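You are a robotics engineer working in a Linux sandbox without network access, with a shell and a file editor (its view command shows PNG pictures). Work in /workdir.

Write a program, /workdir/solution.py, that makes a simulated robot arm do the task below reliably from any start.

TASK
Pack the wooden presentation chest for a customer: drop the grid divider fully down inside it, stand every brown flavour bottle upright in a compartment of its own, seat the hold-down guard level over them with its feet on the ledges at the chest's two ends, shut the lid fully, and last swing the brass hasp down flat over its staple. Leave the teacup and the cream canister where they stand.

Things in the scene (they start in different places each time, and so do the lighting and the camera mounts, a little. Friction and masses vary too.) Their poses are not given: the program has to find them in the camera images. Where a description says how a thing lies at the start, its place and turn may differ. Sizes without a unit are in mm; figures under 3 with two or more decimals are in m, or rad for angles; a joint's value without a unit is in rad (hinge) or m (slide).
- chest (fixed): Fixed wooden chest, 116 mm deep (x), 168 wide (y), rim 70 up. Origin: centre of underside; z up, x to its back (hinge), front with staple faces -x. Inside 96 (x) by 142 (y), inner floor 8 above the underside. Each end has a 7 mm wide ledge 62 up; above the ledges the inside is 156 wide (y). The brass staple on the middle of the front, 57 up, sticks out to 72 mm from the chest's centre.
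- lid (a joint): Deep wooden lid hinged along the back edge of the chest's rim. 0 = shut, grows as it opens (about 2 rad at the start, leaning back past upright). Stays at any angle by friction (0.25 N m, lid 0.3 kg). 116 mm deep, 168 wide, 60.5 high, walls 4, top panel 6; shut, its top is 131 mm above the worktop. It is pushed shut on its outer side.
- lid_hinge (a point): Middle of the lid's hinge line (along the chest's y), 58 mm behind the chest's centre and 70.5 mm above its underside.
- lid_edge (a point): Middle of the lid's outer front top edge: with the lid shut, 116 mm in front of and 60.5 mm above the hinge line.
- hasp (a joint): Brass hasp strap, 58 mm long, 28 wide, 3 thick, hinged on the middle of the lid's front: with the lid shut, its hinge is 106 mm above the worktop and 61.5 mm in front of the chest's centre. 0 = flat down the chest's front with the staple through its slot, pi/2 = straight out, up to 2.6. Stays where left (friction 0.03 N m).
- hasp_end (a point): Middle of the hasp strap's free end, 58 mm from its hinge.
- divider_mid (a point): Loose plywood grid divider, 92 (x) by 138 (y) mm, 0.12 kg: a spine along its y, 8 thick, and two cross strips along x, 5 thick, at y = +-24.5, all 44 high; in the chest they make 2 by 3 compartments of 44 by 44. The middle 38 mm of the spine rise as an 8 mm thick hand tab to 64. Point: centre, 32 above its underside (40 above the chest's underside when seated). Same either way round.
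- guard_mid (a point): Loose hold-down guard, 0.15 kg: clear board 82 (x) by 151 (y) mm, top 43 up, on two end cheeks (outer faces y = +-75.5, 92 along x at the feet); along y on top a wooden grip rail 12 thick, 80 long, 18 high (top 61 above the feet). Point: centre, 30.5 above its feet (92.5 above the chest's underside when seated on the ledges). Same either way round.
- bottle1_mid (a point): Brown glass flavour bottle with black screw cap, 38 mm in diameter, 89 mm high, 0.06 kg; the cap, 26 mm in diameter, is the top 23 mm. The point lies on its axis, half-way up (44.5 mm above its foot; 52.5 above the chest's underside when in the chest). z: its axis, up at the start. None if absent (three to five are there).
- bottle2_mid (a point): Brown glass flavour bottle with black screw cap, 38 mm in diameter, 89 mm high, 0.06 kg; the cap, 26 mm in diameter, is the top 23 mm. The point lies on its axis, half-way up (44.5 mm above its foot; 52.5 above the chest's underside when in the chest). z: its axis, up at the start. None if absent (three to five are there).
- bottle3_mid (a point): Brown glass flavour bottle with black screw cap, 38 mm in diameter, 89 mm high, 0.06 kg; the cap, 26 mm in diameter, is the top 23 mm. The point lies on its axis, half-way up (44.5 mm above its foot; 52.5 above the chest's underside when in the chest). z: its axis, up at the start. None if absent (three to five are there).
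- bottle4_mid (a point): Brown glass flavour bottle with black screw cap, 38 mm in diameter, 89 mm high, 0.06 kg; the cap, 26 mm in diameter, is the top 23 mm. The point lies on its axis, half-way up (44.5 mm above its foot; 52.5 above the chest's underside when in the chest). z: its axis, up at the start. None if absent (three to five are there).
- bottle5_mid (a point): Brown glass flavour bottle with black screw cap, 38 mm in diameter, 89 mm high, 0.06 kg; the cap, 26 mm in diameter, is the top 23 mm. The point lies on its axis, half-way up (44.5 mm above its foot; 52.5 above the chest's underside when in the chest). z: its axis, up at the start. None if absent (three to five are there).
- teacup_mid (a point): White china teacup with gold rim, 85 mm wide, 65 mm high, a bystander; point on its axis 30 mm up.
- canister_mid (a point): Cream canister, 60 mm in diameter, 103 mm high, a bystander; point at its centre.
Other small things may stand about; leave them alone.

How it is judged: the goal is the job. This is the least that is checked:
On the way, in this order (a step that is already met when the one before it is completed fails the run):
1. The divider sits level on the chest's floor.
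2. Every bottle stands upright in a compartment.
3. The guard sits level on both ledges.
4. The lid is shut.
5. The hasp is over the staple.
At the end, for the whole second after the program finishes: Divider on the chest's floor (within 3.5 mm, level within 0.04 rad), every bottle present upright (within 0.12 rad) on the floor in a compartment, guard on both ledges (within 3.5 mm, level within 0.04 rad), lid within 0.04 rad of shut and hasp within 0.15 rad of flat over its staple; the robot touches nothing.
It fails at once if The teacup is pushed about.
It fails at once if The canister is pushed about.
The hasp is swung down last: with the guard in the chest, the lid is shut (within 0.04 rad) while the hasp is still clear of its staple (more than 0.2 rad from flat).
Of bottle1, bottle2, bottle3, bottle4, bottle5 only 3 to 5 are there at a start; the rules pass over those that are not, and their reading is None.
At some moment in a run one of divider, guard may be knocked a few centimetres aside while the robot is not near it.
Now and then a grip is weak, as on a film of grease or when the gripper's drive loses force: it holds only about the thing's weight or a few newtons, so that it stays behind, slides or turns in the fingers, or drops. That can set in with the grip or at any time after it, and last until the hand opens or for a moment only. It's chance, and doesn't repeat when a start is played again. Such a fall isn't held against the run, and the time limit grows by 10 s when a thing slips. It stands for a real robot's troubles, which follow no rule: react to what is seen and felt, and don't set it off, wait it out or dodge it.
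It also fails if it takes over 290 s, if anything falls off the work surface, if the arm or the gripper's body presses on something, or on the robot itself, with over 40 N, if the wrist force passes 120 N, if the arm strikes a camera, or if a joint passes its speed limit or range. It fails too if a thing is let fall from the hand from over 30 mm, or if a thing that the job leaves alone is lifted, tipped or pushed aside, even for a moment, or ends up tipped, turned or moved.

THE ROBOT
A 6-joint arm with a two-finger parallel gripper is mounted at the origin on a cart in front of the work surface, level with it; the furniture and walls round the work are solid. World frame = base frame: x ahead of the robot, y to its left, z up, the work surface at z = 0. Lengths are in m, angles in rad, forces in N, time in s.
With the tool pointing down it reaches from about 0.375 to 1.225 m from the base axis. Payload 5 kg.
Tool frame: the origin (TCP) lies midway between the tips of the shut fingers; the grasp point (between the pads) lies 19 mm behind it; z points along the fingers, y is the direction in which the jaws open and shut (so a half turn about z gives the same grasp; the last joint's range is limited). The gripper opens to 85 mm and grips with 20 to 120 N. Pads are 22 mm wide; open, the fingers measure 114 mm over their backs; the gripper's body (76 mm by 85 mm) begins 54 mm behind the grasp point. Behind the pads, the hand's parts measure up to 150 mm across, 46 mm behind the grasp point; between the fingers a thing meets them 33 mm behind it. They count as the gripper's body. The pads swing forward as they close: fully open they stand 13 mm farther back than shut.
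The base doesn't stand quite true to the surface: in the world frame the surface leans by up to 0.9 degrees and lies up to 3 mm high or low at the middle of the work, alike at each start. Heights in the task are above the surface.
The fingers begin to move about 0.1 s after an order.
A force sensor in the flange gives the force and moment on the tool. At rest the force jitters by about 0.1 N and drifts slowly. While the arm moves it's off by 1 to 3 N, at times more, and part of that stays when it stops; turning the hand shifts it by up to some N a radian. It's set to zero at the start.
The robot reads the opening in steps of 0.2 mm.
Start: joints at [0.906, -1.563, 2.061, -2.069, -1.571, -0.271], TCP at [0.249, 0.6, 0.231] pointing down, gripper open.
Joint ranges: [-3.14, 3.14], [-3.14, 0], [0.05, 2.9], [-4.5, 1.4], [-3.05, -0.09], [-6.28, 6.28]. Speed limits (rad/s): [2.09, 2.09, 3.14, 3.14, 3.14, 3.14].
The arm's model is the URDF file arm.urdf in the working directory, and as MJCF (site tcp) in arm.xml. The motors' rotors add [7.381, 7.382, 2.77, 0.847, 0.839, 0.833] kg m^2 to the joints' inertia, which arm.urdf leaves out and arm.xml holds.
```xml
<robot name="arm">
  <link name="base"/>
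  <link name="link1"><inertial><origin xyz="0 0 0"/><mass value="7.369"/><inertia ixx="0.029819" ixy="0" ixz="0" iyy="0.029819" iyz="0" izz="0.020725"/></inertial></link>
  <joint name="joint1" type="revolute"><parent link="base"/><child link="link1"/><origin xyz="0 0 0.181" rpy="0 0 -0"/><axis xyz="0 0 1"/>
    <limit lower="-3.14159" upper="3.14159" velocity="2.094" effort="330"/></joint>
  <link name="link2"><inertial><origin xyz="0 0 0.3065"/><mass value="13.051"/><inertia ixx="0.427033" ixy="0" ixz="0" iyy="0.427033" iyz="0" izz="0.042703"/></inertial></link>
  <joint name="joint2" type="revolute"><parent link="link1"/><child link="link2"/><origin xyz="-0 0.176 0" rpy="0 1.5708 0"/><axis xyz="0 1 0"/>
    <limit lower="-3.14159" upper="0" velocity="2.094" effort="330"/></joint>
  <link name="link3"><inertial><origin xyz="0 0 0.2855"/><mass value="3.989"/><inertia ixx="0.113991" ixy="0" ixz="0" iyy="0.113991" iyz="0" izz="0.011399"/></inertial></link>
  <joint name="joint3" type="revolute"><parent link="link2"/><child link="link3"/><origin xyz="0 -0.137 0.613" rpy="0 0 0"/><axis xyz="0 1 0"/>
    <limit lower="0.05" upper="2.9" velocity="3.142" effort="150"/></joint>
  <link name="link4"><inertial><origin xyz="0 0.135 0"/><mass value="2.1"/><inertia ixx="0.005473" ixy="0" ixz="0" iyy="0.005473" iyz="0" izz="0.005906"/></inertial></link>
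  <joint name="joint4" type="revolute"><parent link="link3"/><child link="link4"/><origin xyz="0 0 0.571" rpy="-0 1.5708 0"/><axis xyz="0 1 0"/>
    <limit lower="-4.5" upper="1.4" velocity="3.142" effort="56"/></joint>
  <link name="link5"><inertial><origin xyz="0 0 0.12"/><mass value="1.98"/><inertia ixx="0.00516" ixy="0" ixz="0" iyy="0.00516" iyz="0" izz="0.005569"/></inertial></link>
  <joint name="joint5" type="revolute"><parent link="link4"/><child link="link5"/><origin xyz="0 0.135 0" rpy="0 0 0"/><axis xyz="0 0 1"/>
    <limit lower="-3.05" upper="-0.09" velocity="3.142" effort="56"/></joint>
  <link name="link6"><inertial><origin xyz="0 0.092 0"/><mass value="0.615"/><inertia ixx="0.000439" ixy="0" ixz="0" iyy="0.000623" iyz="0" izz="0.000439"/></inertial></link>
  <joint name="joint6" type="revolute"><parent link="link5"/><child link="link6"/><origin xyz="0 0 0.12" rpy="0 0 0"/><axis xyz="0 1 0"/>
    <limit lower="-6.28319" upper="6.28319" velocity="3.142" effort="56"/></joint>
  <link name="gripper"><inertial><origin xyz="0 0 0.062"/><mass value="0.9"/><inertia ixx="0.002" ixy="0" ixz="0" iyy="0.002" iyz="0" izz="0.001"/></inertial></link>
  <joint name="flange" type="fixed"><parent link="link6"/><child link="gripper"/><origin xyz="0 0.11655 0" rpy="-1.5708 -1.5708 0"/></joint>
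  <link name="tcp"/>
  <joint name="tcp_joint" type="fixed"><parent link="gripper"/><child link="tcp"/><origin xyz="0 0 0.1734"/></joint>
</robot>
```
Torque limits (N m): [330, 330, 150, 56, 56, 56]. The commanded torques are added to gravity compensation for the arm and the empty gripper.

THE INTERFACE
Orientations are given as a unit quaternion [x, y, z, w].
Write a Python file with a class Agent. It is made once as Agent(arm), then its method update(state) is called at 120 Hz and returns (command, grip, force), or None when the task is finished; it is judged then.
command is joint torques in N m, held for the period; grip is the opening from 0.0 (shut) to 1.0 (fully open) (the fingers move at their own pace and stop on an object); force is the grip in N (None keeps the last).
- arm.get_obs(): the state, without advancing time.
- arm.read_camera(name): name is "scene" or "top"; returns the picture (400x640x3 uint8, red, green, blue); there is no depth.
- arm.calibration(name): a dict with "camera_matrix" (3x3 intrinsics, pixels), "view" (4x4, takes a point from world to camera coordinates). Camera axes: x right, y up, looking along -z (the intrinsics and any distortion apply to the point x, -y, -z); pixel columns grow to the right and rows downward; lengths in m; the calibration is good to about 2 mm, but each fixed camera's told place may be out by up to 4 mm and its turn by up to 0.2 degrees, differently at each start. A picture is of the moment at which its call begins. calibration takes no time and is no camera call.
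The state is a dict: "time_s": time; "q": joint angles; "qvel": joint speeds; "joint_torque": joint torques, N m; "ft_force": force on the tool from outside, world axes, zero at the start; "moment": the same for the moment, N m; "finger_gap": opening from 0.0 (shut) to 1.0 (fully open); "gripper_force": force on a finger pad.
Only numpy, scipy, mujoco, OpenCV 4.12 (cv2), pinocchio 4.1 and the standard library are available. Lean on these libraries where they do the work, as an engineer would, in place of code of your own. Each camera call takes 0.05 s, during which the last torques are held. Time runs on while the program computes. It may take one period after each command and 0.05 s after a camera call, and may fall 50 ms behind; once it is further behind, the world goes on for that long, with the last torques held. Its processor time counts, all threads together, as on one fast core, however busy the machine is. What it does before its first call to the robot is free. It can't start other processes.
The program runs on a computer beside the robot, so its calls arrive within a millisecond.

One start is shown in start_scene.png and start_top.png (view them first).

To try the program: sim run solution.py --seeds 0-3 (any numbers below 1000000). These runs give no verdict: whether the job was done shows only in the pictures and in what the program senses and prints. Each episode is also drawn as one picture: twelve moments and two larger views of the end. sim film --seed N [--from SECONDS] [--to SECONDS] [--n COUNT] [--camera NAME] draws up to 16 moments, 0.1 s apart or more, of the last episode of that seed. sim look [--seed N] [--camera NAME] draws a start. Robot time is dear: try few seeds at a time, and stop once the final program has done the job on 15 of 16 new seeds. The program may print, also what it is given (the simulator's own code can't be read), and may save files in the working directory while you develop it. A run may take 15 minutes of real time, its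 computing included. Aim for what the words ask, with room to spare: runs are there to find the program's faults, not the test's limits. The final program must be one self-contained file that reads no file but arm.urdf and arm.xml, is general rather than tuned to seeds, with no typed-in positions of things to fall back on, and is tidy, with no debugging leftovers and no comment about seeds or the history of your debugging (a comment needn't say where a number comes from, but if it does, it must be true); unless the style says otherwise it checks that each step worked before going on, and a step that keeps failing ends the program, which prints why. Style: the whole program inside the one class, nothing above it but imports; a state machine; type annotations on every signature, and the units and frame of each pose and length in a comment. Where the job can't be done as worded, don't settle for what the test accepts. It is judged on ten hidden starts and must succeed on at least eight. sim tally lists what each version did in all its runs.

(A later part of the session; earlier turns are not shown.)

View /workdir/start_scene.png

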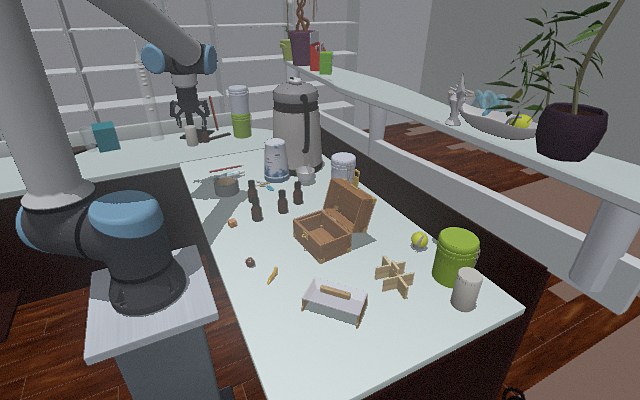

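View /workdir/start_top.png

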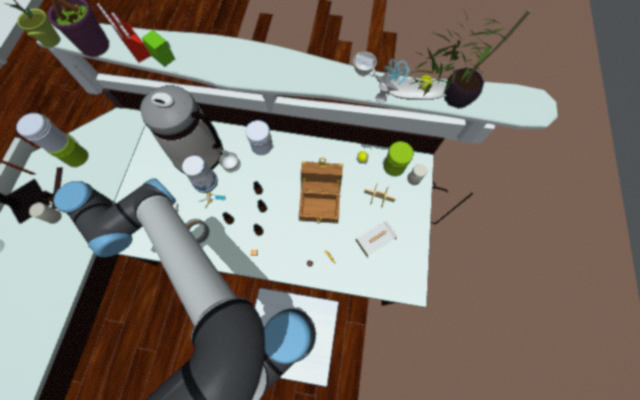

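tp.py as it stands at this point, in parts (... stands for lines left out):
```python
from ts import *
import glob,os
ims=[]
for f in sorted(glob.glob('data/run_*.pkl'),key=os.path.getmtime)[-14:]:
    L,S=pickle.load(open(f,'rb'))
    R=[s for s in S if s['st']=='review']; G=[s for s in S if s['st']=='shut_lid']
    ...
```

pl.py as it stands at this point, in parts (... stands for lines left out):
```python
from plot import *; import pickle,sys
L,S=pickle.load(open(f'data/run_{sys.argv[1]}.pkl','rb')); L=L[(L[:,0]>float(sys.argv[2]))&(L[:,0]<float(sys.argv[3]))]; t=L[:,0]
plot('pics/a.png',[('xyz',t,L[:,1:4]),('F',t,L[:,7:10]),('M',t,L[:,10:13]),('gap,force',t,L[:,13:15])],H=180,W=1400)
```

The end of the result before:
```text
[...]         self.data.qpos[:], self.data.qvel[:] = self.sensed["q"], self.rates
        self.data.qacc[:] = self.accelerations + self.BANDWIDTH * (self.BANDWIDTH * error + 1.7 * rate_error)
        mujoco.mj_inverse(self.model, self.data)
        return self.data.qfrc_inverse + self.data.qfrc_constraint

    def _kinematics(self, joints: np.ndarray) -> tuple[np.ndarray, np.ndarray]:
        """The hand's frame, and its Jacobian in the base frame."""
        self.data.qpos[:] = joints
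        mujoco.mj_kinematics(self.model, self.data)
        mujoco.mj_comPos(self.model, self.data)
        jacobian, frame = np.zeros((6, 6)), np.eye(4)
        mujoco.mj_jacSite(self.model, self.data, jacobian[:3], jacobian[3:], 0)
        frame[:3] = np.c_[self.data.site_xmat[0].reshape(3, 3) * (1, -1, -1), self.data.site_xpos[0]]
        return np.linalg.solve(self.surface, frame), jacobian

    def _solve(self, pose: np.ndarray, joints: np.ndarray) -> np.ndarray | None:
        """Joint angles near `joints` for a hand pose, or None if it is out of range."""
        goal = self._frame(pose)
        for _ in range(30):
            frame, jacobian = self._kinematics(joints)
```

```bash
cd /workdir; python3 - <<'E'
from ts import *
import glob,os
ims=[]
for f in sorted(glob.glob('data/run_*.pkl'),key=os.path.getmtime)[-18:]:
    L,S=pickle.load(open(f,'rb')); R=[s for s in S if s['st']=='review']; sh=R[min(1,len(R)-1)]; A=mk(sh); v=A._views()[0]
    im=cv2.resize(sh['pictures']['top'][170:290,160:280,::-1],None,fx=2.5,fy=2.5)
    for p in [(.28,.36),(.38,.41),(.28,.25)]:
        for poly,_ in A._faces('bottle',np.array([*p,.0445,0,0,0]),v): cv2.polylines(im,[np.round((poly-[160,170])*2.5).astype(np.int32)],True,(0,0,255))
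    ims.append(im)
cv2.imwrite('pics/a.png',np.vstack([np.hstack(ims[i*6:i*6+6]) for i in range(3)]))
E
sed -n 700,900p solution.py
```

View /workdir/pics/a.png

```text
            frame, jacobian = self._kinematics(joints)
            error = np.array([goal[:3, 3] - frame[:3, 3], cv2.Rodrigues(goal[:3, :3] @ frame[:3, :3].T)[0][:, 0]])
            step = np.linalg.solve(jacobian, (error @ self.surface[:3, :3].T).ravel())
            joints = joints + step * min(1.0, 0.4 / (np.abs(step).max() + 1e-9))
            if np.abs(step).max() < 1e-4:
                low, high = self.model.jnt_range.T
                return joints if np.all((joints > low + 0.03) & (joints < high - 0.03)) else None
        return None

    def _tcp(self) -> np.ndarray:
        """Where the TCP is, in m, surface frame."""
        return self._kinematics(self.sensed["q"])[0][:3, 3]

    def _gap(self) -> float:
        return self.sensed["finger_gap"] * self.STROKE

    def _wait(self, duration: float) -> Step:
        for _ in range(round(duration / self.PERIOD)):
            yield

    def _set_jaws(self, opening: float) -> Step:
        """Orders an opening (m) and waits until the fingers have stopped."""
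        self.opening = opening
        yield from self._wait(0.15)
        for _ in range(20):
            before = self._gap()
            yield from self._wait(0.08)
            if abs(self._gap() - before) < 0.0003:
                break

    def _pause(self) -> Step:
        """Lets the arm come to rest and leaves it to its gravity compensation, so that the program may think."""
        yield from self._wait(0.15)
        self.coasting = True
        yield

    def _stop(self) -> None:
        """Holds the arm where it is."""
        self.joints, self.rates, self.accelerations = np.array(self.sensed["q"]), np.zeros(6), np.zeros(6)
        self.hand = self._nearest(self._pose(self._kinematics(self.joints)[0]), self.hand)

    def _resume(self) -> Step:
        if self.coasting:
            yield
            self.coasting = False
            self._stop()

    def _follow(self, path: Sequence[np.ndarray], duration: float, limit: float,
                steady: bool = False, watch_grip: bool = False) -> Step:
        """Moves the hand through evenly spaced poses, smoothly or at a `steady` speed.

        Stops and returns True if the force changes by `limit` (N). With `watch_grip`, brakes if the grip weakens.
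        """
        curve = CubicSpline(np.linspace(0, 1, len(path)), path)
        knots = np.linspace(0, 1, max(len(path), 2 + int(np.abs((path[-1] - path[0]) * (20, 20, 20, 4, 4, 4)).max())))
        joints = [self.joints]
        for pose in curve(knots[1:]):
            joints.append(self._solve(pose, joints[-1]))
            self._require(joints[-1] is not None, "a place is out of reach")
        duration = max(duration, 1.9 * (np.abs(np.diff(joints, axis=0)) / self.JOINT_SPEED).max() / knots[1])
        time = np.linspace(0, duration, int(duration / self.PERIOD) + 2)[1:]
        speed = np.minimum(np.minimum(time, duration - time) / 0.1, 1) if steady else (time * (duration - time)) ** 2
        bias, progress, pace = self.force.copy(), 0.0, 1.0
        for advance in speed / speed.sum():
            if np.linalg.norm(self.force - bias) > limit:
                self._stop()
                return True
            if limit >= self.BUMP:  # on fast moves the sensor's zero wanders
                bias += 0.03 * (self.force - bias)
            if pace < 1 or (watch_grip and not self._grip_firm()):
                pace -= self.PERIOD / 0.15
            progress += advance * max(pace, 0)
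            pose = curve(progress)
            joints = self._solve(pose, self.joints)
            if joints is None:
                self._stop()
                raise RuntimeError("a place is out of reach")
            rates = (joints - self.joints) / self.PERIOD
            self.hand, self.joints, self.rates, self.accelerations = pose, joints, rates, (rates - self.rates) / self.PERIOD
            yield
            if pace <= 0:
                break
        self.rates, self.accelerations = np.zeros(6), np.zeros(6)
        return False

    def _sweep(self, path: Sequence[np.ndarray], duration: float, limit: float, watch_grip: bool = False) -> Step:
        """Follows a path that starts at the hand's pose and should meet less than `limit` (N)."""
        poses = [self.hand]
        for pose in path[1:]:
            poses.append(pose if self.held else self._nearest(pose, poses[-1]))
        bumped = yield from self._follow(poses, duration, limit, watch_grip=watch_grip)
        self._require(not bumped, "the hand met resistance")

    def _move(self, pose: np.ndarray, speed: float = 0.25, limit: float = BUMP, watch_grip: bool = False) -> Step:
        """Moves the hand straight to a pose at a mean `speed` (m/s)."""
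        yield from self._resume()
        change = (pose if self.held else self._nearest(pose, self.hand)) - self.hand
        distance, turn = np.linalg.norm(change[:3]), np.linalg.norm(change[3:])
        if distance + turn > 1e-4:
            duration = max(distance / speed, 2 * np.sqrt(distance), np.sqrt(turn), 0.15)
            yield from self._sweep([self.hand, pose], duration, limit, watch_grip)

    def _feel(self, pose: np.ndarray, speed: float = 0.022, limit: float = 4.0) -> Step:
        """Creeps towards a pose; returns whether the hand stopped on something."""
        yield from self._resume()
        yield from self._wait(0.08)
        duration = np.linalg.norm(pose[:3] - self.hand[:3]) / speed + 0.1
        return (yield from self._follow([self.hand, self._nearest(pose, self.hand)], duration, limit, steady=True))

    def _travel(self, pose: np.ndarray, opening: float | None = None) -> Step:
        """Takes the empty hand up, across upright, and down to a pose, setting the jaws' `opening` (m) on the way."""
        yield from self._move(np.r_[self.hand[:2], self.TRAVEL_HEIGHT, self.hand[3:]], 0.3)
        if opening is not None:
            self.opening = opening
        start, end = self.hand, self._nearest(pose, self.hand)
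        if abs(end[3]) > 2.6:  # keeps the last joint well inside its range
            end = self._nearest(pose, np.zeros(6))
        path = np.linspace(start, np.r_[end[:2], start[2], end[3], 0, 0], 12)
        bearing = np.linspace(np.arctan2(start[1], start[0]), np.arctan2(end[1], end[0]), 12)
        radius = np.linspace(np.hypot(*start[:2]), np.hypot(*end[:2]), 12)
        bow = radius.mean() - max(np.hypot(*path[:, :2].mean(axis=0)), 0.48)  # m: nearly straight, but clear of the base
        radius -= max(bow, 0) * np.sin(np.linspace(0, np.pi, 12))
        path[:, 0], path[:, 1] = radius * np.cos(bearing), radius * np.sin(bearing)
        yield from self._sweep(path, 0.4 + 1.6 * np.sqrt(np.linalg.norm(end[:2] - start[:2])), self.BUMP)
        yield from self._move(pose)

    # ------------------------------------------------------------------ geometry

    @staticmethod
    def _frame(pose: Sequence[float]) -> np.ndarray:
        frame = np.eye(4)
        frame[:3, :3], frame[:3, 3] = Rotation.from_euler("ZYX", pose[3:]).as_matrix(), pose[:3]
        return frame

    @staticmethod
    def _pose(frame: np.ndarray) -> np.ndarray:
        return np.r_[frame[:3, 3], Rotation.from_matrix(frame[:3, :3]).as_euler("ZYX")]

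    @staticmethod
    def _apply(matrix: np.ndarray, points: Sequence[Any]) -> np.ndarray:
        return np.asarray(points) @ matrix[:3, :3].T + matrix[:3, 3]

    @staticmethod
    def _nearest(pose: np.ndarray, other: np.ndarray) -> np.ndarray:
        """The same grasp as hand pose `pose`, given half turns to bring its yaw nearest to that of `other`."""
        halves = round((other[3] - pose[3]) / np.pi)
        return np.r_[pose[:3], pose[3] + halves * np.pi, pose[4:] * (-1.0) ** halves]

    def _along(self, pose: np.ndarray, distance: float) -> np.ndarray:
        """A hand pose drawn back along the fingers by `distance` (m)."""
        return pose + np.r_[distance * self._frame(pose)[:3, 2], 0, 0, 0]

    def _chest_frame(self) -> np.ndarray:
        return self._frame((*self.chest[:4], 0, 0))

    def _in_chest(self, x: float, y: float, z: float, yaw: float = 0.0, pitch: float = 0.0, roll: float = 0.0) -> np.ndarray:
        """The pose of a place (m) and turn given in the chest frame."""
        return np.r_[self._apply(self._chest_frame(), (x, y, z)), self.chest[3] + yaw, pitch, roll]

    def _lid_hinge(self, angle: float) -> np.ndarray:
        """The lid's frame in the chest frame."""
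        return self._frame((0.058, 0, 0.0705, 0, angle, 0))

    def _hasp_hinge(self, angle: float) -> np.ndarray:
        """The hasp's frame in the lid's frame."""
        return self._frame((-0.1195, 0, 0.0355, 0, angle, 0))

    def _chest_parts(self, chest: np.ndarray) -> list[tuple[str, np.ndarray]]:
        """The chest's parts and their frames, far to near for a camera in front."""
        body = self._frame((*chest[:4], 0, 0))
        lid = body @ self._lid_hinge(chest[4])
        moving = [("lid", lid), ("hasp", lid @ self._hasp_hinge(chest[5]))]
        return moving + [("chest", body)] if chest[4] > np.pi / 2 else [("chest", body)] + moving

    def _bottle_points(self) -> list[np.ndarray]:
        """Points on the glass and on the cap, in m, bottle's frame."""
        angles = np.linspace(0, 2 * np.pi, 20, endpoint=False)
        return [np.vstack([np.c_[r * np.cos(angles), r * np.sin(angles), np.full(20, z - 44.5)] for r, z in rings]) / 1000
                for rings in self.BOTTLE_RINGS]

    # ------------------------------------------------------------------ vision: pictures

    def _look(self, from_home: bool = True) -> Step:
        """Takes pictures and returns the views, top camera first."""
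        if from_home and np.linalg.norm(self.hand[:2] - self.home[:2]) > 0.02:
            yield from self._travel(np.r_[self.home[:2], self.TRAVEL_HEIGHT, self.hand[3], 0, 0])
        yield from self._resume()
        yield from self._pause()
        self.pictures = {name: self.arm.read_camera(name) for name in self.BLUR}
        return self._views()

    def _views(self) -> list[View]:
        """The latest pictures as maps of what matters, each with its projection from the surface frame to pixels."""
        views = []
        for name, picture in self.pictures.items():
            calibration = self.arm.calibration(name)
            intrinsics = np.array(calibration["camera_matrix"])
            intrinsics[:2, 2] += self.pixel_shift[name]
            to_camera = calibration["view"] @ self.surface
            view = {"matrix": intrinsics @ np.diag([1.0, -1.0, -1.0]) @ to_camera[:3],
                    "eye": np.linalg.inv(to_camera)[:3, 3], "blur": self.BLUR[name]}
```

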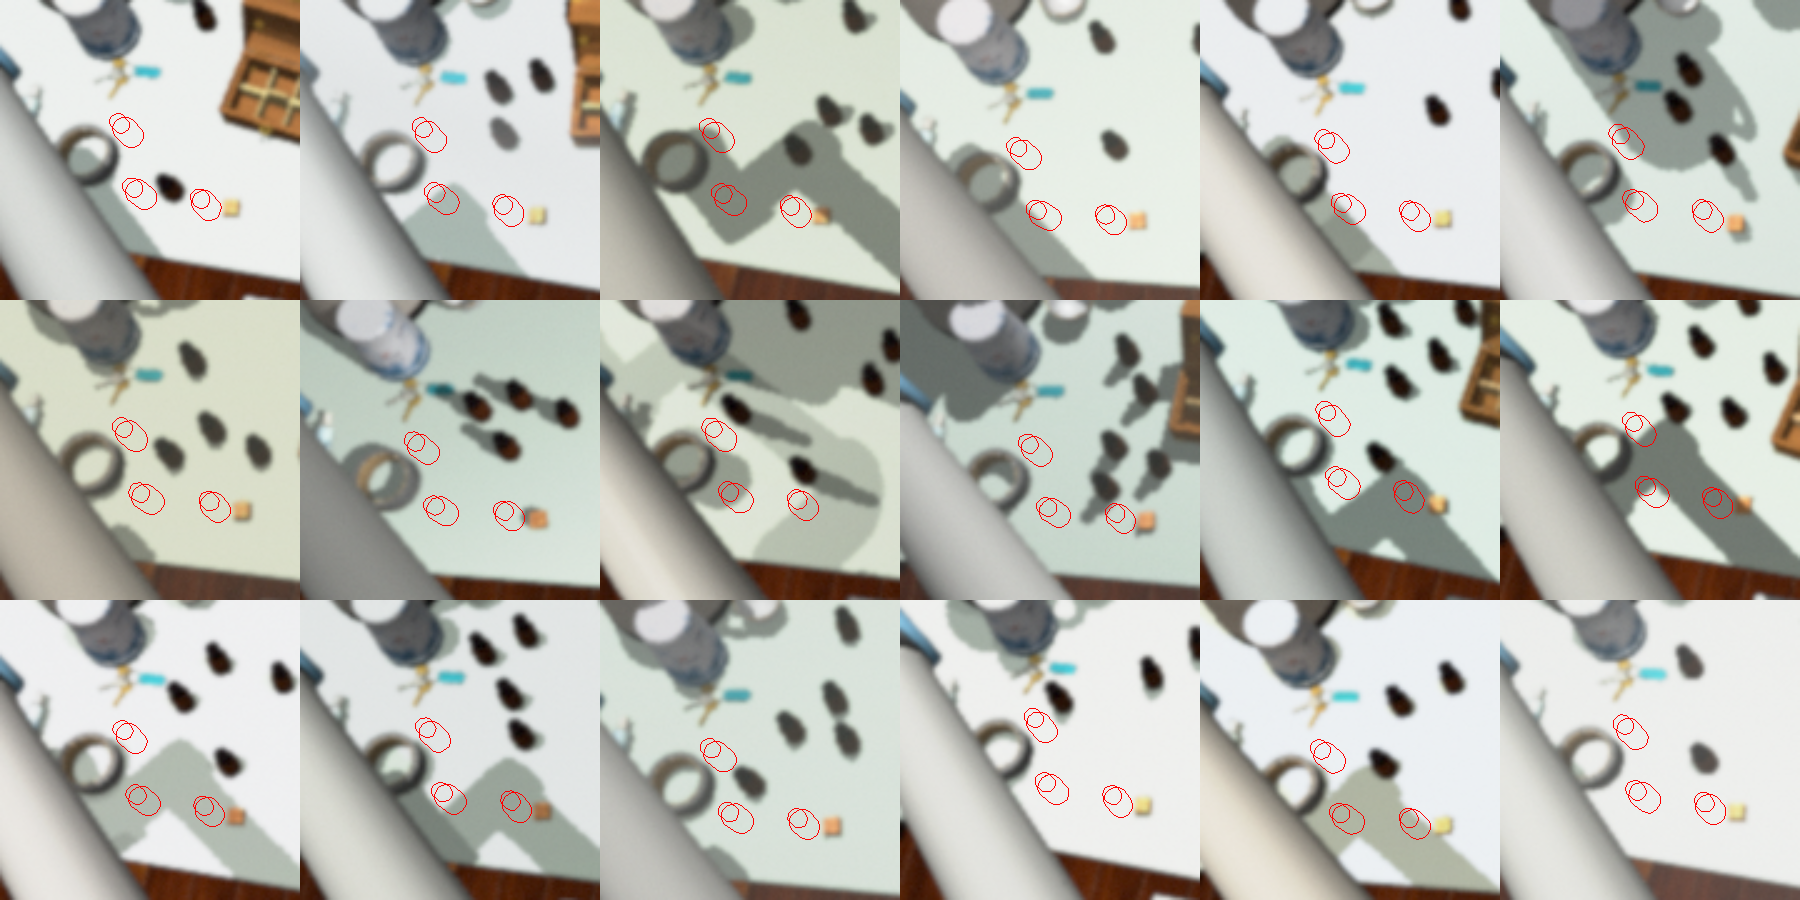

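```bash
cd /workdir; python3 - <<'E'
s=open('solution.py').read()
def rep(a,b,n=1):
    global s
    assert s.count(a)==n,(s.count(a),a)
    s=s.replace(a,b)
rep('''    guard refer to the middle of the underside, a bottle's to the middle of its axis.
''','''    guard refer to the middle of the underside, a bottle's to the middle of its axis. An offset added to a pose
    is in m and rad in the surface frame; the numbers given to `_in_chest` are in m and rad in the chest frame.
''')
rep("CARRY_HEIGHT = 0.122","CARRY_HEIGHT = 0.127")
rep('''tuple[np.ndarray, float, float] | None:
''','''tuple[np.ndarray, float, float] | None:
        """One control period: returns joint torques (N m), the grip's opening (0 to 1) and its force (N)."""
''')
rep('''        rim, walls = [], []  # TCP positions at contact, chest frame as seen
        to_chest = np.linalg.inv(self._chest_frame())
        for x, y in ((-0.053, 0.062), (-0.053, -0.062), (0.030, -0.080), (0.030, 0.080)):
            over = self._in_chest(x, y, self.RIM + 0.014)
            yield from self._move(over) if rim else self._travel(over)
''','''        rim, walls = [], []  # TCP positions at contact, in m, chest frame as seen
        to_chest = np.linalg.inv(self._chest_frame())
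        on_rim = ((-0.053, 0.062), (-0.053, -0.062), (0.030, -0.080), (0.030, 0.080))  # (x, y) in m, chest frame
        yield from self._travel(self._in_chest(*on_rim[0], self.RIM + 0.014))
        for x, y in on_rim:
            over = self._in_chest(x, y, self.RIM + 0.014)
            yield from self._move(over)
''')
rep('''            yield from self._move(self._in_chest(x, y, self.RIM + 0.014))
        depth = np.mean(rim, axis=0)[2] - 0.016
''','''            yield from self._move(over)
        depth = np.mean(rim, axis=0)[2] - 0.016  # m, chest z at which the walls are touched from inside
''')
rep('''        for x, y, dx, dy in ((0, 0.046''','''        # Start (m, chest frame) and direction of each stroke: left end, front twice, right end.
        for x, y, dx, dy in ((0, 0.046''')
rep('''        origin = (back @ front_left + 0.048 - self.PAD, axes[:, 1] @ (left + right) / 2, up @ rim.mean(axis=0) - self.RIM)
''','''        origin = (back @ front_left + 0.048 - self.PAD,  # m along those axes; the front wall is 48 mm from the middle
                  axes[:, 1] @ (left + right) / 2,
                  up @ rim.mean(axis=0) - self.RIM)
''')
rep('''        old_surface = self.surface
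        self.surface = old_surface @ self._chest_frame() @ touched
        self.chest[2:4] = 0.0, self.chest[3] + error[3]
        self.surface = self.surface @ np.linalg.inv(self._chest_frame())
''','''        in_base = self.surface @ self._chest_frame() @ touched  # the chest frame in the base frame
        self.chest[2:4] = 0.0, self.chest[3] + error[3]
        self.surface = in_base @ np.linalg.inv(self._chest_frame())
''')
rep('''                yield from self._move(over) if self.hand[2] < over[2] + 0.01 else self._travel(over, 0.0)
''','''                yield from self._move(over)
''')
rep('''        top = self.FLOOR + self.THINGS["bottle"]["top"]
''','''        top = self.FLOOR + self.THINGS["bottle"]["top"]  # m, chest z of a packed bottle's cap
        yield from self._travel(self._in_chest(0, 0, top + 0.05), 0.0)
''')
rep('''    def _state_shut_lid(self) -> Step:
''','''    def _state_shut_lid(self) -> Step:
        """Pushes the lid over, presses it down, and checks its height by touch."""
''')
rep("proud = self._tcp()[2] - self.LID_TOP\n","proud = self._tcp()[2] - self.LID_TOP  # m\n")
rep("        back = self._chest_frame()[:3, 0]\n","        back = self._chest_frame()[:3, 0]  # the chest's x in the surface frame\n")
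rep('''        self._require((yield from self._feel(self.hand + np.r_[0.014 * back, 0, 0, 0], 0.01, 7.0)), "the hasp was missed")
        proud = -0.063 - self.PAD - (self._tcp() - self.chest[:3]) @ back
''','''        touched = yield from self._feel(self.hand + np.r_[0.014 * back, 0, 0, 0], 0.01, 7.0)
        self._require(touched, "the hasp was missed")
        proud = -0.063 - self.PAD - (self._tcp() - self.chest[:3]) @ back  # m; flat, its face is at chest x = -63 mm
''')
rep("        height = self.CARRY_HEIGHT + thing[\"grip\"]\n        x, y, _ = self._apply(np.linalg.inv(self._chest_frame()), self.hand[:3])\n",
    "        height = self.CARRY_HEIGHT + thing[\"grip\"]  # m above the surface, of the TCP\n        x, y, _ = self._apply(np.linalg.inv(self._chest_frame()), self.hand[:3])  # m, chest frame\n")
rep('''            yield from self._carry(np.r_[self._in_chest(0, np.copysign(0.092 + thing["radius"], y), height)[:3], goal[3:]])
''','''            beside = self._in_chest(0, np.copysign(0.092 + thing["radius"], y), height)
            yield from self._carry(np.r_[beside[:3], goal[3:]])
''')
rep('''        top = thing["seat"] + thing["top"]
''','''        top = thing["seat"] + thing["top"]  # m, chest z of the seated thing's top
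''')
rep('''        # Offsets in m, hand frame: the jaws centre the thing along y, so x is the less certain.
        offsets = np.array([(0, 0), (2.5, 0), (-2.5, 0), (5, 0), (-5, 0), (0, 2), (0, -2), (3, 2), (-3, 2), (3, -2), (-3, -2)]) / 1000
        for dx, dy in offsets:
''','''        # In mm, hand frame: the jaws centre the thing along y, so x is the less certain.
        offsets = [(0, 0), (2.5, 0), (-2.5, 0), (5, 0), (-5, 0), (0, 2), (0, -2), (3, 2), (-3, 2), (3, -2), (-3, -2)]
        for dx, dy in np.divide(offsets, 1000):
''')
rep("            proud = self._tcp()[2] - goal[2]\n","            proud = self._tcp()[2] - goal[2]  # m\n")
rep('''            edge, panel = self._apply(self._lid_hinge(angle), ((-0.116, 0, 0.0605), (-0.1, 0, 0.0605)))  # m, chest frame
            lean = np.interp(angle, (0.8, 1.7), (0.0, 0.18))
            path.append(self._in_chest(max(edge[0], panel[0]) + self.FINGER, self.BESIDE_HASP, panel[2], np.pi / 2, roll=-lean))
''','''            # The lid's top edge and a point on its top just short of it, in m, chest frame.
            edge, panel = self._apply(self._lid_hinge(angle), ((-0.116, 0, 0.0605), (-0.1, 0, 0.0605)))
            lean = np.interp(angle, (0.8, 1.7), (0.0, 0.18))
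            path.append(self._in_chest(max(edge[0], panel[0]) + self.FINGER, self.BESIDE_HASP, panel[2],
                                       np.pi / 2, roll=-lean))
''')
rep('''        yield from self._carry(self.hand + (0, 0, self.CARRY_HEIGHT + grasp[2] - self.hand[2], 0, 0, 0))
''','''        yield from self._carry(np.r_[self.hand[:2], self.CARRY_HEIGHT + grasp[2], self.hand[3:]])
''')
rep('''    def _grip(self) -> Step:
''','''    def _grip(self) -> Step:
        """Shuts the jaws and notes the opening (m) at which they stop."""
''')
rep('''    def _distance_to_chest(self, pose: np.ndarray) -> float:
''','''    def _distance_to_chest(self, pose: np.ndarray) -> float:
        """In m, along the surface."""
''')
rep('''    def _lies(self, pose: np.ndarray) -> bool:
''','''    def _lies(self, pose: np.ndarray) -> bool:
        """Whether the thing at `pose` is a bottle on its side."""
''')
rep("return [np.r_[pose[:2], 0.008, pose[3], 0, 0]]","return [np.r_[pose[:2], 0.008, pose[3], 0, 0]]  # fingertips 8 mm above the surface")
rep("x, y = self._in_chest(-0.06, 0, 0)[:2] - bottle[:2]\n","x, y = self._in_chest(-0.06, 0, 0)[:2] - bottle[:2]  # m, surface frame\n")
rep("x, y, _ = self._apply(to_chest, self._thing_points(pose)).T\n","x, y, _ = self._apply(to_chest, self._thing_points(pose)).T  # m, chest frame\n")
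rep('''        room = self.CELL * cv2.distanceTransform(self._plan(top, bare.astype(np.uint8), 0.0), cv2.DIST_L2, 5).ravel()
''','''        plan = self._plan(top, bare.astype(np.uint8), 0.0)
        room = self.CELL * cv2.distanceTransform(plan, cv2.DIST_L2, 5).ravel()  # m, round each place
''')
rep("np.c_[columns.ravel(), rows.ravel()]\n","np.c_[columns.ravel(), rows.ravel()]  # m, surface frame\n")
rep("@ self._chest_frame()[:2, :2]).T\n","@ self._chest_frame()[:2, :2]).T  # m, chest frame\n")
rep("np.linalg.norm(places, axis=1), np.abs(aside)\n","np.linalg.norm(places, axis=1), np.abs(aside)  # m from the base, and from the chest's middle\n")
rep('''    def _chest_points(self, chest: np.ndarray) -> np.ndarray:
''','''    def _chest_points(self, chest: np.ndarray) -> np.ndarray:
        """Points on the chest, its lid and its hasp, in m, surface frame."""
''')
rep('''self.THINGS["bottle"]["origin"]
            others''','''self.THINGS["bottle"]["origin"]  # m, chest z
            others''')
rep('''    def _gap(self) -> float:
''','''    def _gap(self) -> float:
        """The jaws' opening in m."""
''')
rep('''    def _resume(self) -> Step:
''','''    def _resume(self) -> Step:
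        """Takes hold of the arm again after a pause."""
''')
rep('''        knots = np.linspace(0, 1, max(len(path), 2 + int(np.abs((path[-1] - path[0]) * (20, 20, 20, 4, 4, 4)).max())))
''','''        # Reach and joint speeds are checked beforehand, about every 50 mm or quarter of a radian.
        knots = np.linspace(0, 1, max(len(path), 2 + int(np.abs((path[-1] - path[0]) * (20, 20, 20, 4, 4, 4)).max())))
''')
rep('''            self.hand, self.joints, self.rates, self.accelerations = pose, joints, rates, (rates - self.rates) / self.PERIOD
''','''            self.accelerations = (rates - self.rates) / self.PERIOD
            self.hand, self.joints, self.rates = pose, joints, rates
''')
rep('''        """Creeps towards a pose; returns whether the hand stopped on something."""''','''        """Creeps towards a pose at `speed` (m/s); returns whether it was stopped by a force of `limit` (N)."""''')
rep("np.hypot(*end[:2]), 12)\n        bow = radius.mean() - max(np.hypot(*path[:, :2].mean(axis=0)), 0.48)  # m: nearly straight, but clear of the base\n",
    "np.hypot(*end[:2]), 12)  # m from the base\n        bow = radius.mean() - max(np.hypot(*path[:, :2].mean(axis=0)), 0.48)  # m: near straight, but clear of the base\n")
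rep('''    def _frame(pose: Sequence[float]) -> np.ndarray:
''','''    def _frame(pose: Sequence[float]) -> np.ndarray:
        """The 4x4 matrix of a pose (m, rad)."""
''')
rep('''    def _pose(frame: np.ndarray) -> np.ndarray:
''','''    def _pose(frame: np.ndarray) -> np.ndarray:
        """The pose (m, rad) of a 4x4 matrix."""
''')
rep('''    def _chest_frame(self) -> np.ndarray:
''','''    def _chest_frame(self) -> np.ndarray:
        """The chest's frame in the surface frame (m)."""
''')
rep('''    def _in_chest(self, x: float, y: float, z: float, yaw: float = 0.0, pitch: float = 0.0, roll: float = 0.0) -> np.ndarray:''','''    def _in_chest(self, x: float, y: float, z: float,
                  yaw: float = 0.0, pitch: float = 0.0, roll: float = 0.0) -> np.ndarray:''')
rep("The lid's frame in the chest frame.","The lid's frame in the chest frame (m).")
rep("The hasp's frame in the lid's frame.","The hasp's frame in the lid's frame (m).")
rep('''    def _project(self, view: View, points: np.ndarray) -> np.ndarray:
''','''    def _project(self, view: View, points: np.ndarray) -> np.ndarray:
        """The pixels of points given in m, surface frame."""
''')
rep('''    def _plan(self, view: View, image: np.ndarray, height: float) -> np.ndarray:
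''','''    def _plan(self, view: View, image: np.ndarray, height: float) -> np.ndarray:
        """An image resampled on the level plane at `height` (m above the surface)."""
''')
rep('''    def _box_faces(self, part: str, frame: np.ndarray, view: View) -> Faces:
        eye = 1000 * (view["eye"] - frame[:3, 3]) @ frame[:3, :3]
''','''    def _box_faces(self, part: str, frame: np.ndarray, view: View) -> Faces:
        """The faces of a part that are turned to the camera."""
        eye = 1000 * (view["eye"] - frame[:3, 3]) @ frame[:3, :3]  # mm, the part's frame
''')
rep('''    def _faces(self, kind: str, pose: np.ndarray, view: View) -> Faces:
''','''    def _faces(self, kind: str, pose: np.ndarray, view: View) -> Faces:
        """What a camera would see of a thing at `pose`."""
''')
rep("0.02, 0.02, 0.03))[free]:","0.02, 0.02, 0.03))[free]:  # m and rad")
rep("0.08, 0.08, 0.2])[free]\n","0.08, 0.08, 0.2])[free]  # m and rad, the longest step\n")
rep('''"eye": np.linalg.inv(to_camera)[:3, 3], "blur": self.BLUR[name]}''','''"eye": np.linalg.inv(to_camera)[:3, 3],  # m, surface frame
                    "blur": self.BLUR[name]}''')
rep('''        guesses = [pose for _, pose in self._search("bottle", [np.array([0, 0, 0.0445, 0, 0, 0])], views[:1])[:14]]
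''','''        upright = np.array([0, 0, self.THINGS["bottle"]["origin"], 0, 0, 0])
        guesses = [pose for _, pose in self._search("bottle", [upright], views[:1])[:14]]
''')
rep("nan=0.55) @ (0.7, 0.3)\n","nan=0.55) @ (0.7, 0.3)  # top, scene\n")
open('solution.py','w').write(s)
E
awk 'length>122{print FILENAME":"FNR": "length}' solution.py; python3 - <<'E'
import ast
t=ast.parse(open('/workdir/solution.py').read())
print([type(n).__name__ for n in t.body])
src=open('/workdir/solution.py').read()
for f in ast.walk(t):
    if isinstance(f,ast.Lambda): print('lambda')
    if isinstance(f,ast.FunctionDef):
        if f.returns is None or any(a.annotation is None for a in f.args.args if a.arg!='self'): print('unannotated',f.name)
        if src.count(f.name)<2: print('unused',f.name)
E
sed -n '/vision: pictures/,$p' solution.py
```

```text
solution.py:591: 124
solution.py:605: 126
solution.py:949: 125
solution.py:1021: 127
solution.py:1029: 123
solution.py:1044: 124
solution.py:1055: 123
solution.py:1072: 130
solution.py:1112: 136
['ImportFrom', 'ImportFrom', 'ImportFrom', 'ImportFrom', 'Import', 'Import', 'Import', 'ImportFrom', 'ImportFrom', 'ClassDef']
unused __init__
unused update
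    # ------------------------------------------------------------------ vision: pictures

    def _look(self, from_home: bool = True) -> Step:
        """Takes pictures and returns the views, top camera first."""
        if from_home and np.linalg.norm(self.hand[:2] - self.home[:2]) > 0.02:
            yield from self._travel(np.r_[self.home[:2], self.TRAVEL_HEIGHT, self.hand[3], 0, 0])
        yield from self._resume()
        yield from self._pause()
        self.pictures = {name: self.arm.read_camera(name) for name in self.BLUR}
        return self._views()

    def _views(self) -> list[View]:
        """The latest pictures as maps of what matters, each with its projection from the surface frame to pixels."""
        views = []
        for name, picture in self.pictures.items():
            calibration = self.arm.calibration(name)
            intrinsics = np.array(calibration["camera_matrix"])
            intrinsics[:2, 2] += self.pixel_shift[name]
            to_camera = calibration["view"] @ self.surface
            view = {"matrix": intrinsics @ np.diag([1.0, -1.0, -1.0]) @ to_camera[:3],
                    "eye": np.linalg.inv(to_camera)[:3, 3],  # m, surface frame
                    "blur": self.BLUR[name]}
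            samples = self._plan(view, picture, 0.0)[::4, ::4].reshape(-1, 3)
            level = samples.min(axis=1)
            white = np.median(samples[level >= np.percentile(level, 65)], axis=0)  # the lit worktop
            red, green, blue = cv2.split((picture / white).astype(np.float32))
            views.append(view | {
                "light": green,
                "red": red,
                "warm": red - blue,  # grey shadows leave this unchanged
                "wood": np.clip((red - blue - 0.03) / 0.1, 0, 1) * np.clip((red - green) / 0.03, 0, 1),
                "dark": np.clip(cv2.morphologyEx(green, cv2.MORPH_BLACKHAT, np.ones((15, 15))) / 0.5, 0, 1)
                * np.clip((0.7 - green) / 0.3, 0, 1),  # dark patches no wider than a bottle
                "free": np.ones_like(green),  # 0 where a known thing is in the way
            })
        return views

    def _project(self, view: View, points: np.ndarray) -> np.ndarray:
        """The pixels of points given in m, surface frame."""
        pixels = self._apply(view["matrix"], points)
        return pixels[..., :2] / pixels[..., 2:]

    def _plan_matrix(self, view: View, height: float) -> np.ndarray:
        """The homography from the plan view at `height` (m above the surface) to the picture."""
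        return view["matrix"] @ [[self.CELL, 0, self.AREA[0, 0]], [0, self.CELL, self.AREA[0, 1]], [0, 0, height], [0, 0, 1]]

    def _plan(self, view: View, image: np.ndarray, height: float) -> np.ndarray:
        """An image resampled on the level plane at `height` (m above the surface)."""
        return cv2.warpPerspective(image, self._plan_matrix(view, height), self._plan_size(),
                                   flags=cv2.INTER_LINEAR | cv2.WARP_INVERSE_MAP)

    def _plan_size(self) -> np.ndarray:
        return np.round((self.AREA[1] - self.AREA[0]) / self.CELL).astype(int)

    @staticmethod
    def _crop(image: np.ndarray, corner: np.ndarray, size: np.ndarray) -> np.ndarray:
        return cv2.warpAffine(image, np.c_[np.eye(2), -corner], size, flags=cv2.INTER_NEAREST)

    # ------------------------------------------------------------------ vision: drawing the models

    def _far_to_near(self, boxes: list[tuple], eye: np.ndarray) -> list[tuple]:
        """Sorts boxes for painting by splitting them along planes that cut none; `eye` is in mm in their frame."""
        for axis in range(3):
            for cut in {box[2 * axis + 1] for box in boxes}:
                low = [box for box in boxes if box[2 * axis + 1] <= cut]
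                high = [box for box in boxes if box[2 * axis] >= cut]
                if high and len(low) + len(high) == len(boxes):
                    far, near = (low, high) if eye[axis] > cut else (high, low)
                    return self._far_to_near(far, eye) + self._far_to_near(near, eye)
        return boxes

    def _box_faces(self, part: str, frame: np.ndarray, view: View) -> Faces:
        """The faces of a part that are turned to the camera."""
        eye = 1000 * (view["eye"] - frame[:3, 3]) @ frame[:3, :3]  # mm, the part's frame
        quads, labels = [], []
        for box in self._far_to_near(self.BOXES[part], eye):
            for axis, side in np.ndindex(3, 2):
                if (eye[axis] - box[2 * axis + side]) * (side - 0.5) > 0:
                    corners = ((side, 0, 0), (side, 0, 1), (side, 1, 1), (side, 1, 0))
                    quads.append([[box[2 * k + corner[k - axis]] for k in range(3)] for corner in corners])
                    labels.append(1 + 3 * box[6] + axis)
        return list(zip(self._project(view, self._apply(frame, np.array(quads) / 1000)), labels))

    def _faces(self, kind: str, pose: np.ndarray, view: View) -> Faces:
        """What a camera would see of a thing at `pose`."""
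        if kind == "bottle":
            outlines = [self._project(view, self._apply(self._frame(pose), points)) for points in self._bottle_points()]
            return [(cv2.convexHull(pixels.astype(np.float32))[:, 0], 1) for pixels in outlines]
        parts = self._chest_parts(pose) if kind == "chest" else [(kind, self._frame(pose))]
        return [face for part, frame in parts for face in self._box_faces(part, frame, view)]

    @staticmethod
    def _bounds(faces: Faces) -> tuple[np.ndarray, np.ndarray]:
        """Corner and size, in pixels, of a window round some faces."""
        points = np.vstack([polygon for polygon, _ in faces])
        corner = np.floor(points.min(axis=0)).astype(int) - 6
        return corner, np.ceil(points.max(axis=0)).astype(int) + 6 - corner

    @staticmethod
    def _paint(faces: Faces, shades: np.ndarray, corner: np.ndarray, size: Sequence[int], fine: int = 1) -> np.ndarray:
        """Paints faces in a window of the picture, with `fine` dots to a pixel."""
        canvas = np.zeros((size[1] * fine, size[0] * fine), np.float32)
        for polygon, label in faces:
            points = np.round(((polygon - corner + 0.5) * fine - 0.5) * 16).astype(np.int32)
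            cv2.fillConvexPoly(canvas, points, float(shades[label]), cv2.LINE_8, 4)
        return canvas

    def _render(self, faces: Faces, shades: np.ndarray, corner: np.ndarray, size: np.ndarray, view: View) -> np.ndarray:
        """Paints faces as the camera would show them."""
        sharp = cv2.resize(self._paint(faces, shades, corner, size, 4), size, interpolation=cv2.INTER_AREA)
        return cv2.GaussianBlur(sharp, (0, 0), view["blur"])

    def _hide(self, views: list[View], kind: str, pose: np.ndarray) -> list[View]:
        """The views with a known thing masked out."""
        covers = [self._paint(self._faces(kind, pose, view), np.ones(self.LABELS), np.zeros(2), view["free"].shape[::-1])
                  for view in views]
        return [view | {"free": view["free"] * (1 - cv2.dilate(cover, np.ones((3, 3))))} for view, cover in zip(views, covers)]

    # ------------------------------------------------------------------ vision: finding and fitting

    def _search(self, kind: str, guesses: list[np.ndarray], views: list[View]) -> list[tuple[float, np.ndarray]]:
        """Slides a thing's outline, in each guessed attitude, over the area; returns (score, pose), best first."""
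        height = 0.05  # m above the surface, of the plan views
        plans = [(view | {"matrix": np.linalg.solve(self._plan_matrix(view, height), view["matrix"])},
                  self._plan(view, view["dark" if kind == "bottle" else "wood"] * view["free"], height)) for view in views]
        extent = self._plan_size()
        tiles = np.ceil(extent / 80).astype(int)  # the outline changes with perspective: one drawing for each tile
        span = np.ceil(extent / tiles / 2).astype(int)
        peaks = []
        for tile in np.ndindex(*tiles):
            centre = (2 * np.array(tile) + 1) * span
            scores = np.zeros((len(guesses), *(2 * span[::-1] + 1)), np.float32)
            for guess, score in zip(guesses, scores):
                for flat, image in plans:
                    faces = self._faces(kind, np.r_[self.AREA[0] + centre * self.CELL, guess[2:]], flat)
                    corner, size = self._bounds(faces)
                    inside = self._paint(faces, self.OPAQUE, corner, size)
                    ring = cv2.dilate(inside, np.ones((9, 9))) - cv2.dilate(inside, np.ones((3, 3)))
                    window = self._crop(image, corner - span, size + 2 * span)
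                    score += cv2.matchTemplate(window, inside / inside.sum() - ring / ring.sum(), cv2.TM_CCORR) / len(plans)
            best = scores.max(axis=0)
            for row, column in np.argwhere((best >= cv2.dilate(best, np.ones((9, 9)))) & (best > 0.2)):
                place = self.AREA[0] + (centre - span + (column, row)) * self.CELL
                peaks.append(np.r_[best[row, column], place, guesses[scores[:, row, column].argmax()][2:]])
        found = []
        for peak in sorted(peaks, key=tuple, reverse=True):
            if all(np.linalg.norm(peak[1:3] - pose[:2]) > 0.03 for _, pose in found):
                found.append((peak[0], peak[1:]))
        return found

    def _linearise(self, kind: str, pose: np.ndarray, free: list[int], view: View) -> tuple[np.ndarray, np.ndarray, float]:
        """Compares a drawing of a thing with a picture.

        The faces' shades are fitted and the background is carried in from round the outline. Returns the
        weighted Jacobian and residual for the `free` entries of the pose, and the share of the contrast explained.
        """
        feature, plain, noise = ("light", 1.0, 0.06) if kind == "bottle" else ("warm", 0.0, 0.03)
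        faces = self._faces(kind, pose, view)
        window = self._bounds(faces)
        labels = sorted({label for _, label in faces})
        layers = np.dstack([self._render(faces, np.eye(self.LABELS)[label], *window, view) for label in labels])
        cover = layers.sum(axis=-1)
        image, seen = self._crop(view[feature], *window), self._crop(view["free"], *window)
        spread = cv2.dilate(cover, np.ones((3, 3)))
        outside, near = (spread < 0.25) * seen, (spread > 0.1) & (seen > 0.5)
        if (cover * seen).sum() < 0.2 * cover.sum():
            return np.zeros((0, len(free))), np.zeros(0), np.nan
        ground = (cv2.GaussianBlur(image * outside, (0, 0), 1.3) + 1e-4 * plain) / (cv2.GaussianBlur(outside, (0, 0), 1.3) + 1e-4)
        basis, target = layers[near], (image - (1 - cover) * ground)[near]
        shades = np.zeros(self.LABELS)
        shades[labels] = np.linalg.solve(basis.T @ basis + 0.1 * np.eye(len(labels)), basis.T @ target + 0.02)
        columns = []
        for step in np.diag((0.001, 0.001, 0.001, 0.02, 0.02, 0.03))[free]:  # m and rad
            ahead, behind = (self._render(moved, shades, *window, view)
                             - ground * self._render(moved, np.ones(self.LABELS), *window, view)
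                             for moved in (self._faces(kind, pose + step, view), self._faces(kind, pose - step, view)))
            columns.append((ahead - behind)[near] / (2 * step.sum()))
        residual = target - basis @ shades[labels]
        weight = 1 / np.hypot(noise, residual / 2)
        jacobian, basis = np.transpose(columns) * weight[:, None], basis * weight[:, None]
        jacobian -= basis @ np.linalg.lstsq(basis, jacobian)[0]
        return jacobian, residual * weight, 1 - np.sum(residual ** 2) / np.sum((image - ground)[near] ** 2)

    def _fit(self, kind: str, pose: np.ndarray, free: Sequence[int], views: list[View],
             rounds: int = 8) -> tuple[np.ndarray, np.ndarray]:
        """Refines the `free` entries of a pose; returns it and its quality in each view (NaN where it is hidden)."""
        pose, free = pose.copy(), list(free)
        stride = np.array([0.004, 0.004, 0.004, 0.08, 0.08, 0.2])[free]  # m and rad, the longest step
        for _ in range(rounds):
            jacobians, residuals, quality = zip(*(self._linearise(kind, pose, free, view) for view in views))
            jacobian, residual = np.vstack(jacobians), np.concatenate(residuals)
            step = np.linalg.solve(jacobian.T @ jacobian + np.diag(4 / stride ** 2), jacobian.T @ residual)
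            pose[free] += np.clip(step, -stride, stride)
            if np.all(np.abs(step) < 0.03 * stride):
                break
        return pose, np.array(quality)

    def _read_hinges(self, views: list[View]) -> None:
        """Measures the angles of the lid and the hasp, wherever in their ranges they are."""
        for index in (4, 5):
            poses = np.tile(self.chest, (27, 1))
            poses[:, index] = np.linspace(0, 2.6, 27)
            scores = np.zeros(27)
            for view in views:
                for row, pose in enumerate(poses):
                    faces = self._faces("chest", pose, view)
                    window = self._bounds(faces)
                    scores[row] += np.sum(self._paint(faces, np.ones(self.LABELS), *window) * (self._crop(view["wood"], *window) - 0.4))
            self.chest, _ = self._fit("chest", poses[scores.argmax()], (index,), views, 4)

    def _likeness(self, kind: str, pose: np.ndarray, views: list[View]) -> np.ndarray:
        """For each view, how well a thing's outline correlates with the picture (NaN where it is hidden)."""
        likeness = np.full(len(views), np.nan)
        for index, view in enumerate(views):
            faces = self._faces(kind, pose, view)
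            window = self._bounds(faces)
            cover = self._render(faces, self.OPAQUE, *window, view)
            image = -self._crop(view["light"], *window) if kind == "bottle" else self._crop(view["wood"], *window)
            seen = self._crop(view["free"], *window) > 0.5
            core, near = seen & (cover > 0.5), seen & (cv2.dilate(cover, np.ones((3, 3))) > 0.06)
            if core.sum() > 0.25 * cover.sum():
                right_colour = np.median(image[core]) > -0.65 and np.ptp(image[near]) > 0.1
                likeness[index] = np.corrcoef(image[near], cover[near])[0, 1] if right_colour else 0.0
        return likeness

    def _find(self, kind: str, views: list[View]) -> list[np.ndarray]:
        """The poses of the things of a kind that are still to be packed."""
        outside = self._hide(views, "chest", self.chest)
        if kind == "bottle":
            return self._find_bottles(outside)
        found = self._find_fitting(kind, outside, 0.0)
        if not found and self.astray and kind == self.job:
            found = self._find_fitting(kind, [self._pale_wood(view) for view in views], self.RIM)
        return found

    def _pale_wood(self, view: View) -> View:
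        """A view in which only wood that is paler than the chest's counts as wood."""
        green, red = (cv2.GaussianBlur(view[name], (0, 0), 0.6) for name in ("light", "red"))
        paleness = green / np.maximum(red, 0.05)
        chest = (self._hide([view], "chest", self.chest)[0]["free"] == 0) & (view["wood"] > 0.5)
        pale = view["wood"] * np.clip((paleness - np.percentile(paleness[chest], 40) - 0.035) / 0.07, 0, 1)
        return view | {"wood": pale, "warm": 0.25 * pale}

    def _find_fitting(self, kind: str, views: list[View], level: float) -> list[np.ndarray]:
        """The pose of the divider or the guard, if it is seen standing at height `level` (m) or leaning after a fall."""
        found = self._search(kind, [np.array([0, 0, level, yaw, 0, 0]) for yaw in np.arange(16) * np.pi / 16], views)
        best, most = [], 0.45 if level else 0.55
        for _, guess in found[:6 if level else 3]:
            poses = [self._fit(kind, guess, (0, 1, 3), views)[0]]
            if self.upset:
                leaning, _ = self._fit(kind, poses[0] + (0, 0, 0.01, 0, 0, 0), range(6), views, 14)
                if leaning[2] > 0 and (level or np.linalg.norm(leaning[4:]) > 0.08):
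                    poses.append(leaning)
            for pose in poses:
                likeness = np.nan_to_num(self._likeness(kind, pose, views), nan=0.4).mean()
                if likeness > most + (0.05 if pose[4:].any() else 0.0):
                    best, most = [pose], likeness
        return best

    def _find_bottles(self, views: list[View]) -> list[np.ndarray]:
        """The poses of the bottles that are seen. After a fall some may lie."""
        upright = np.array([0, 0, self.THINGS["bottle"]["origin"], 0, 0, 0])
        guesses = [pose for _, pose in self._search("bottle", [upright], views[:1])[:14]]
        if self.upset:
            lying = [np.array([0, 0, self.GLASS / 2, yaw, np.pi / 2, 0]) for yaw in np.arange(12) * np.pi / 6]
            for _, pose in self._search("bottle", lying, views[:1])[:10]:
                guesses += [pose, pose + (0, 0, 0, np.pi, 0, 0)]
        scored = []
        for guess in guesses:
            pose, _ = self._fit("bottle", guess, (0, 1, 3) if guess[4] else (0, 1), views, 5)
            likeness = np.nan_to_num(self._likeness("bottle", pose, views), nan=0.55) @ (0.7, 0.3)  # top, scene
            if likeness > (0.76 if guess[4] else 0.69):
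                scored.append(np.r_[likeness, pose])
        bottles = []
        for entry in sorted(scored, key=tuple, reverse=True):
            pixel = self._project(views[0], entry[1:4])
            if all(np.linalg.norm(pixel - self._project(views[0], other[:3])) > 7 for other in bottles):
                bottles.append(entry[1:])
        refined = []
        for pose in bottles:
            clear = views
            for other in bottles:
                clear = clear if other is pose else self._hide(clear, "bottle", other)
            refined.append(self._fit("bottle", pose, (0, 1, 3) if pose[4] else (0, 1), clear)[0])
        return refined
```

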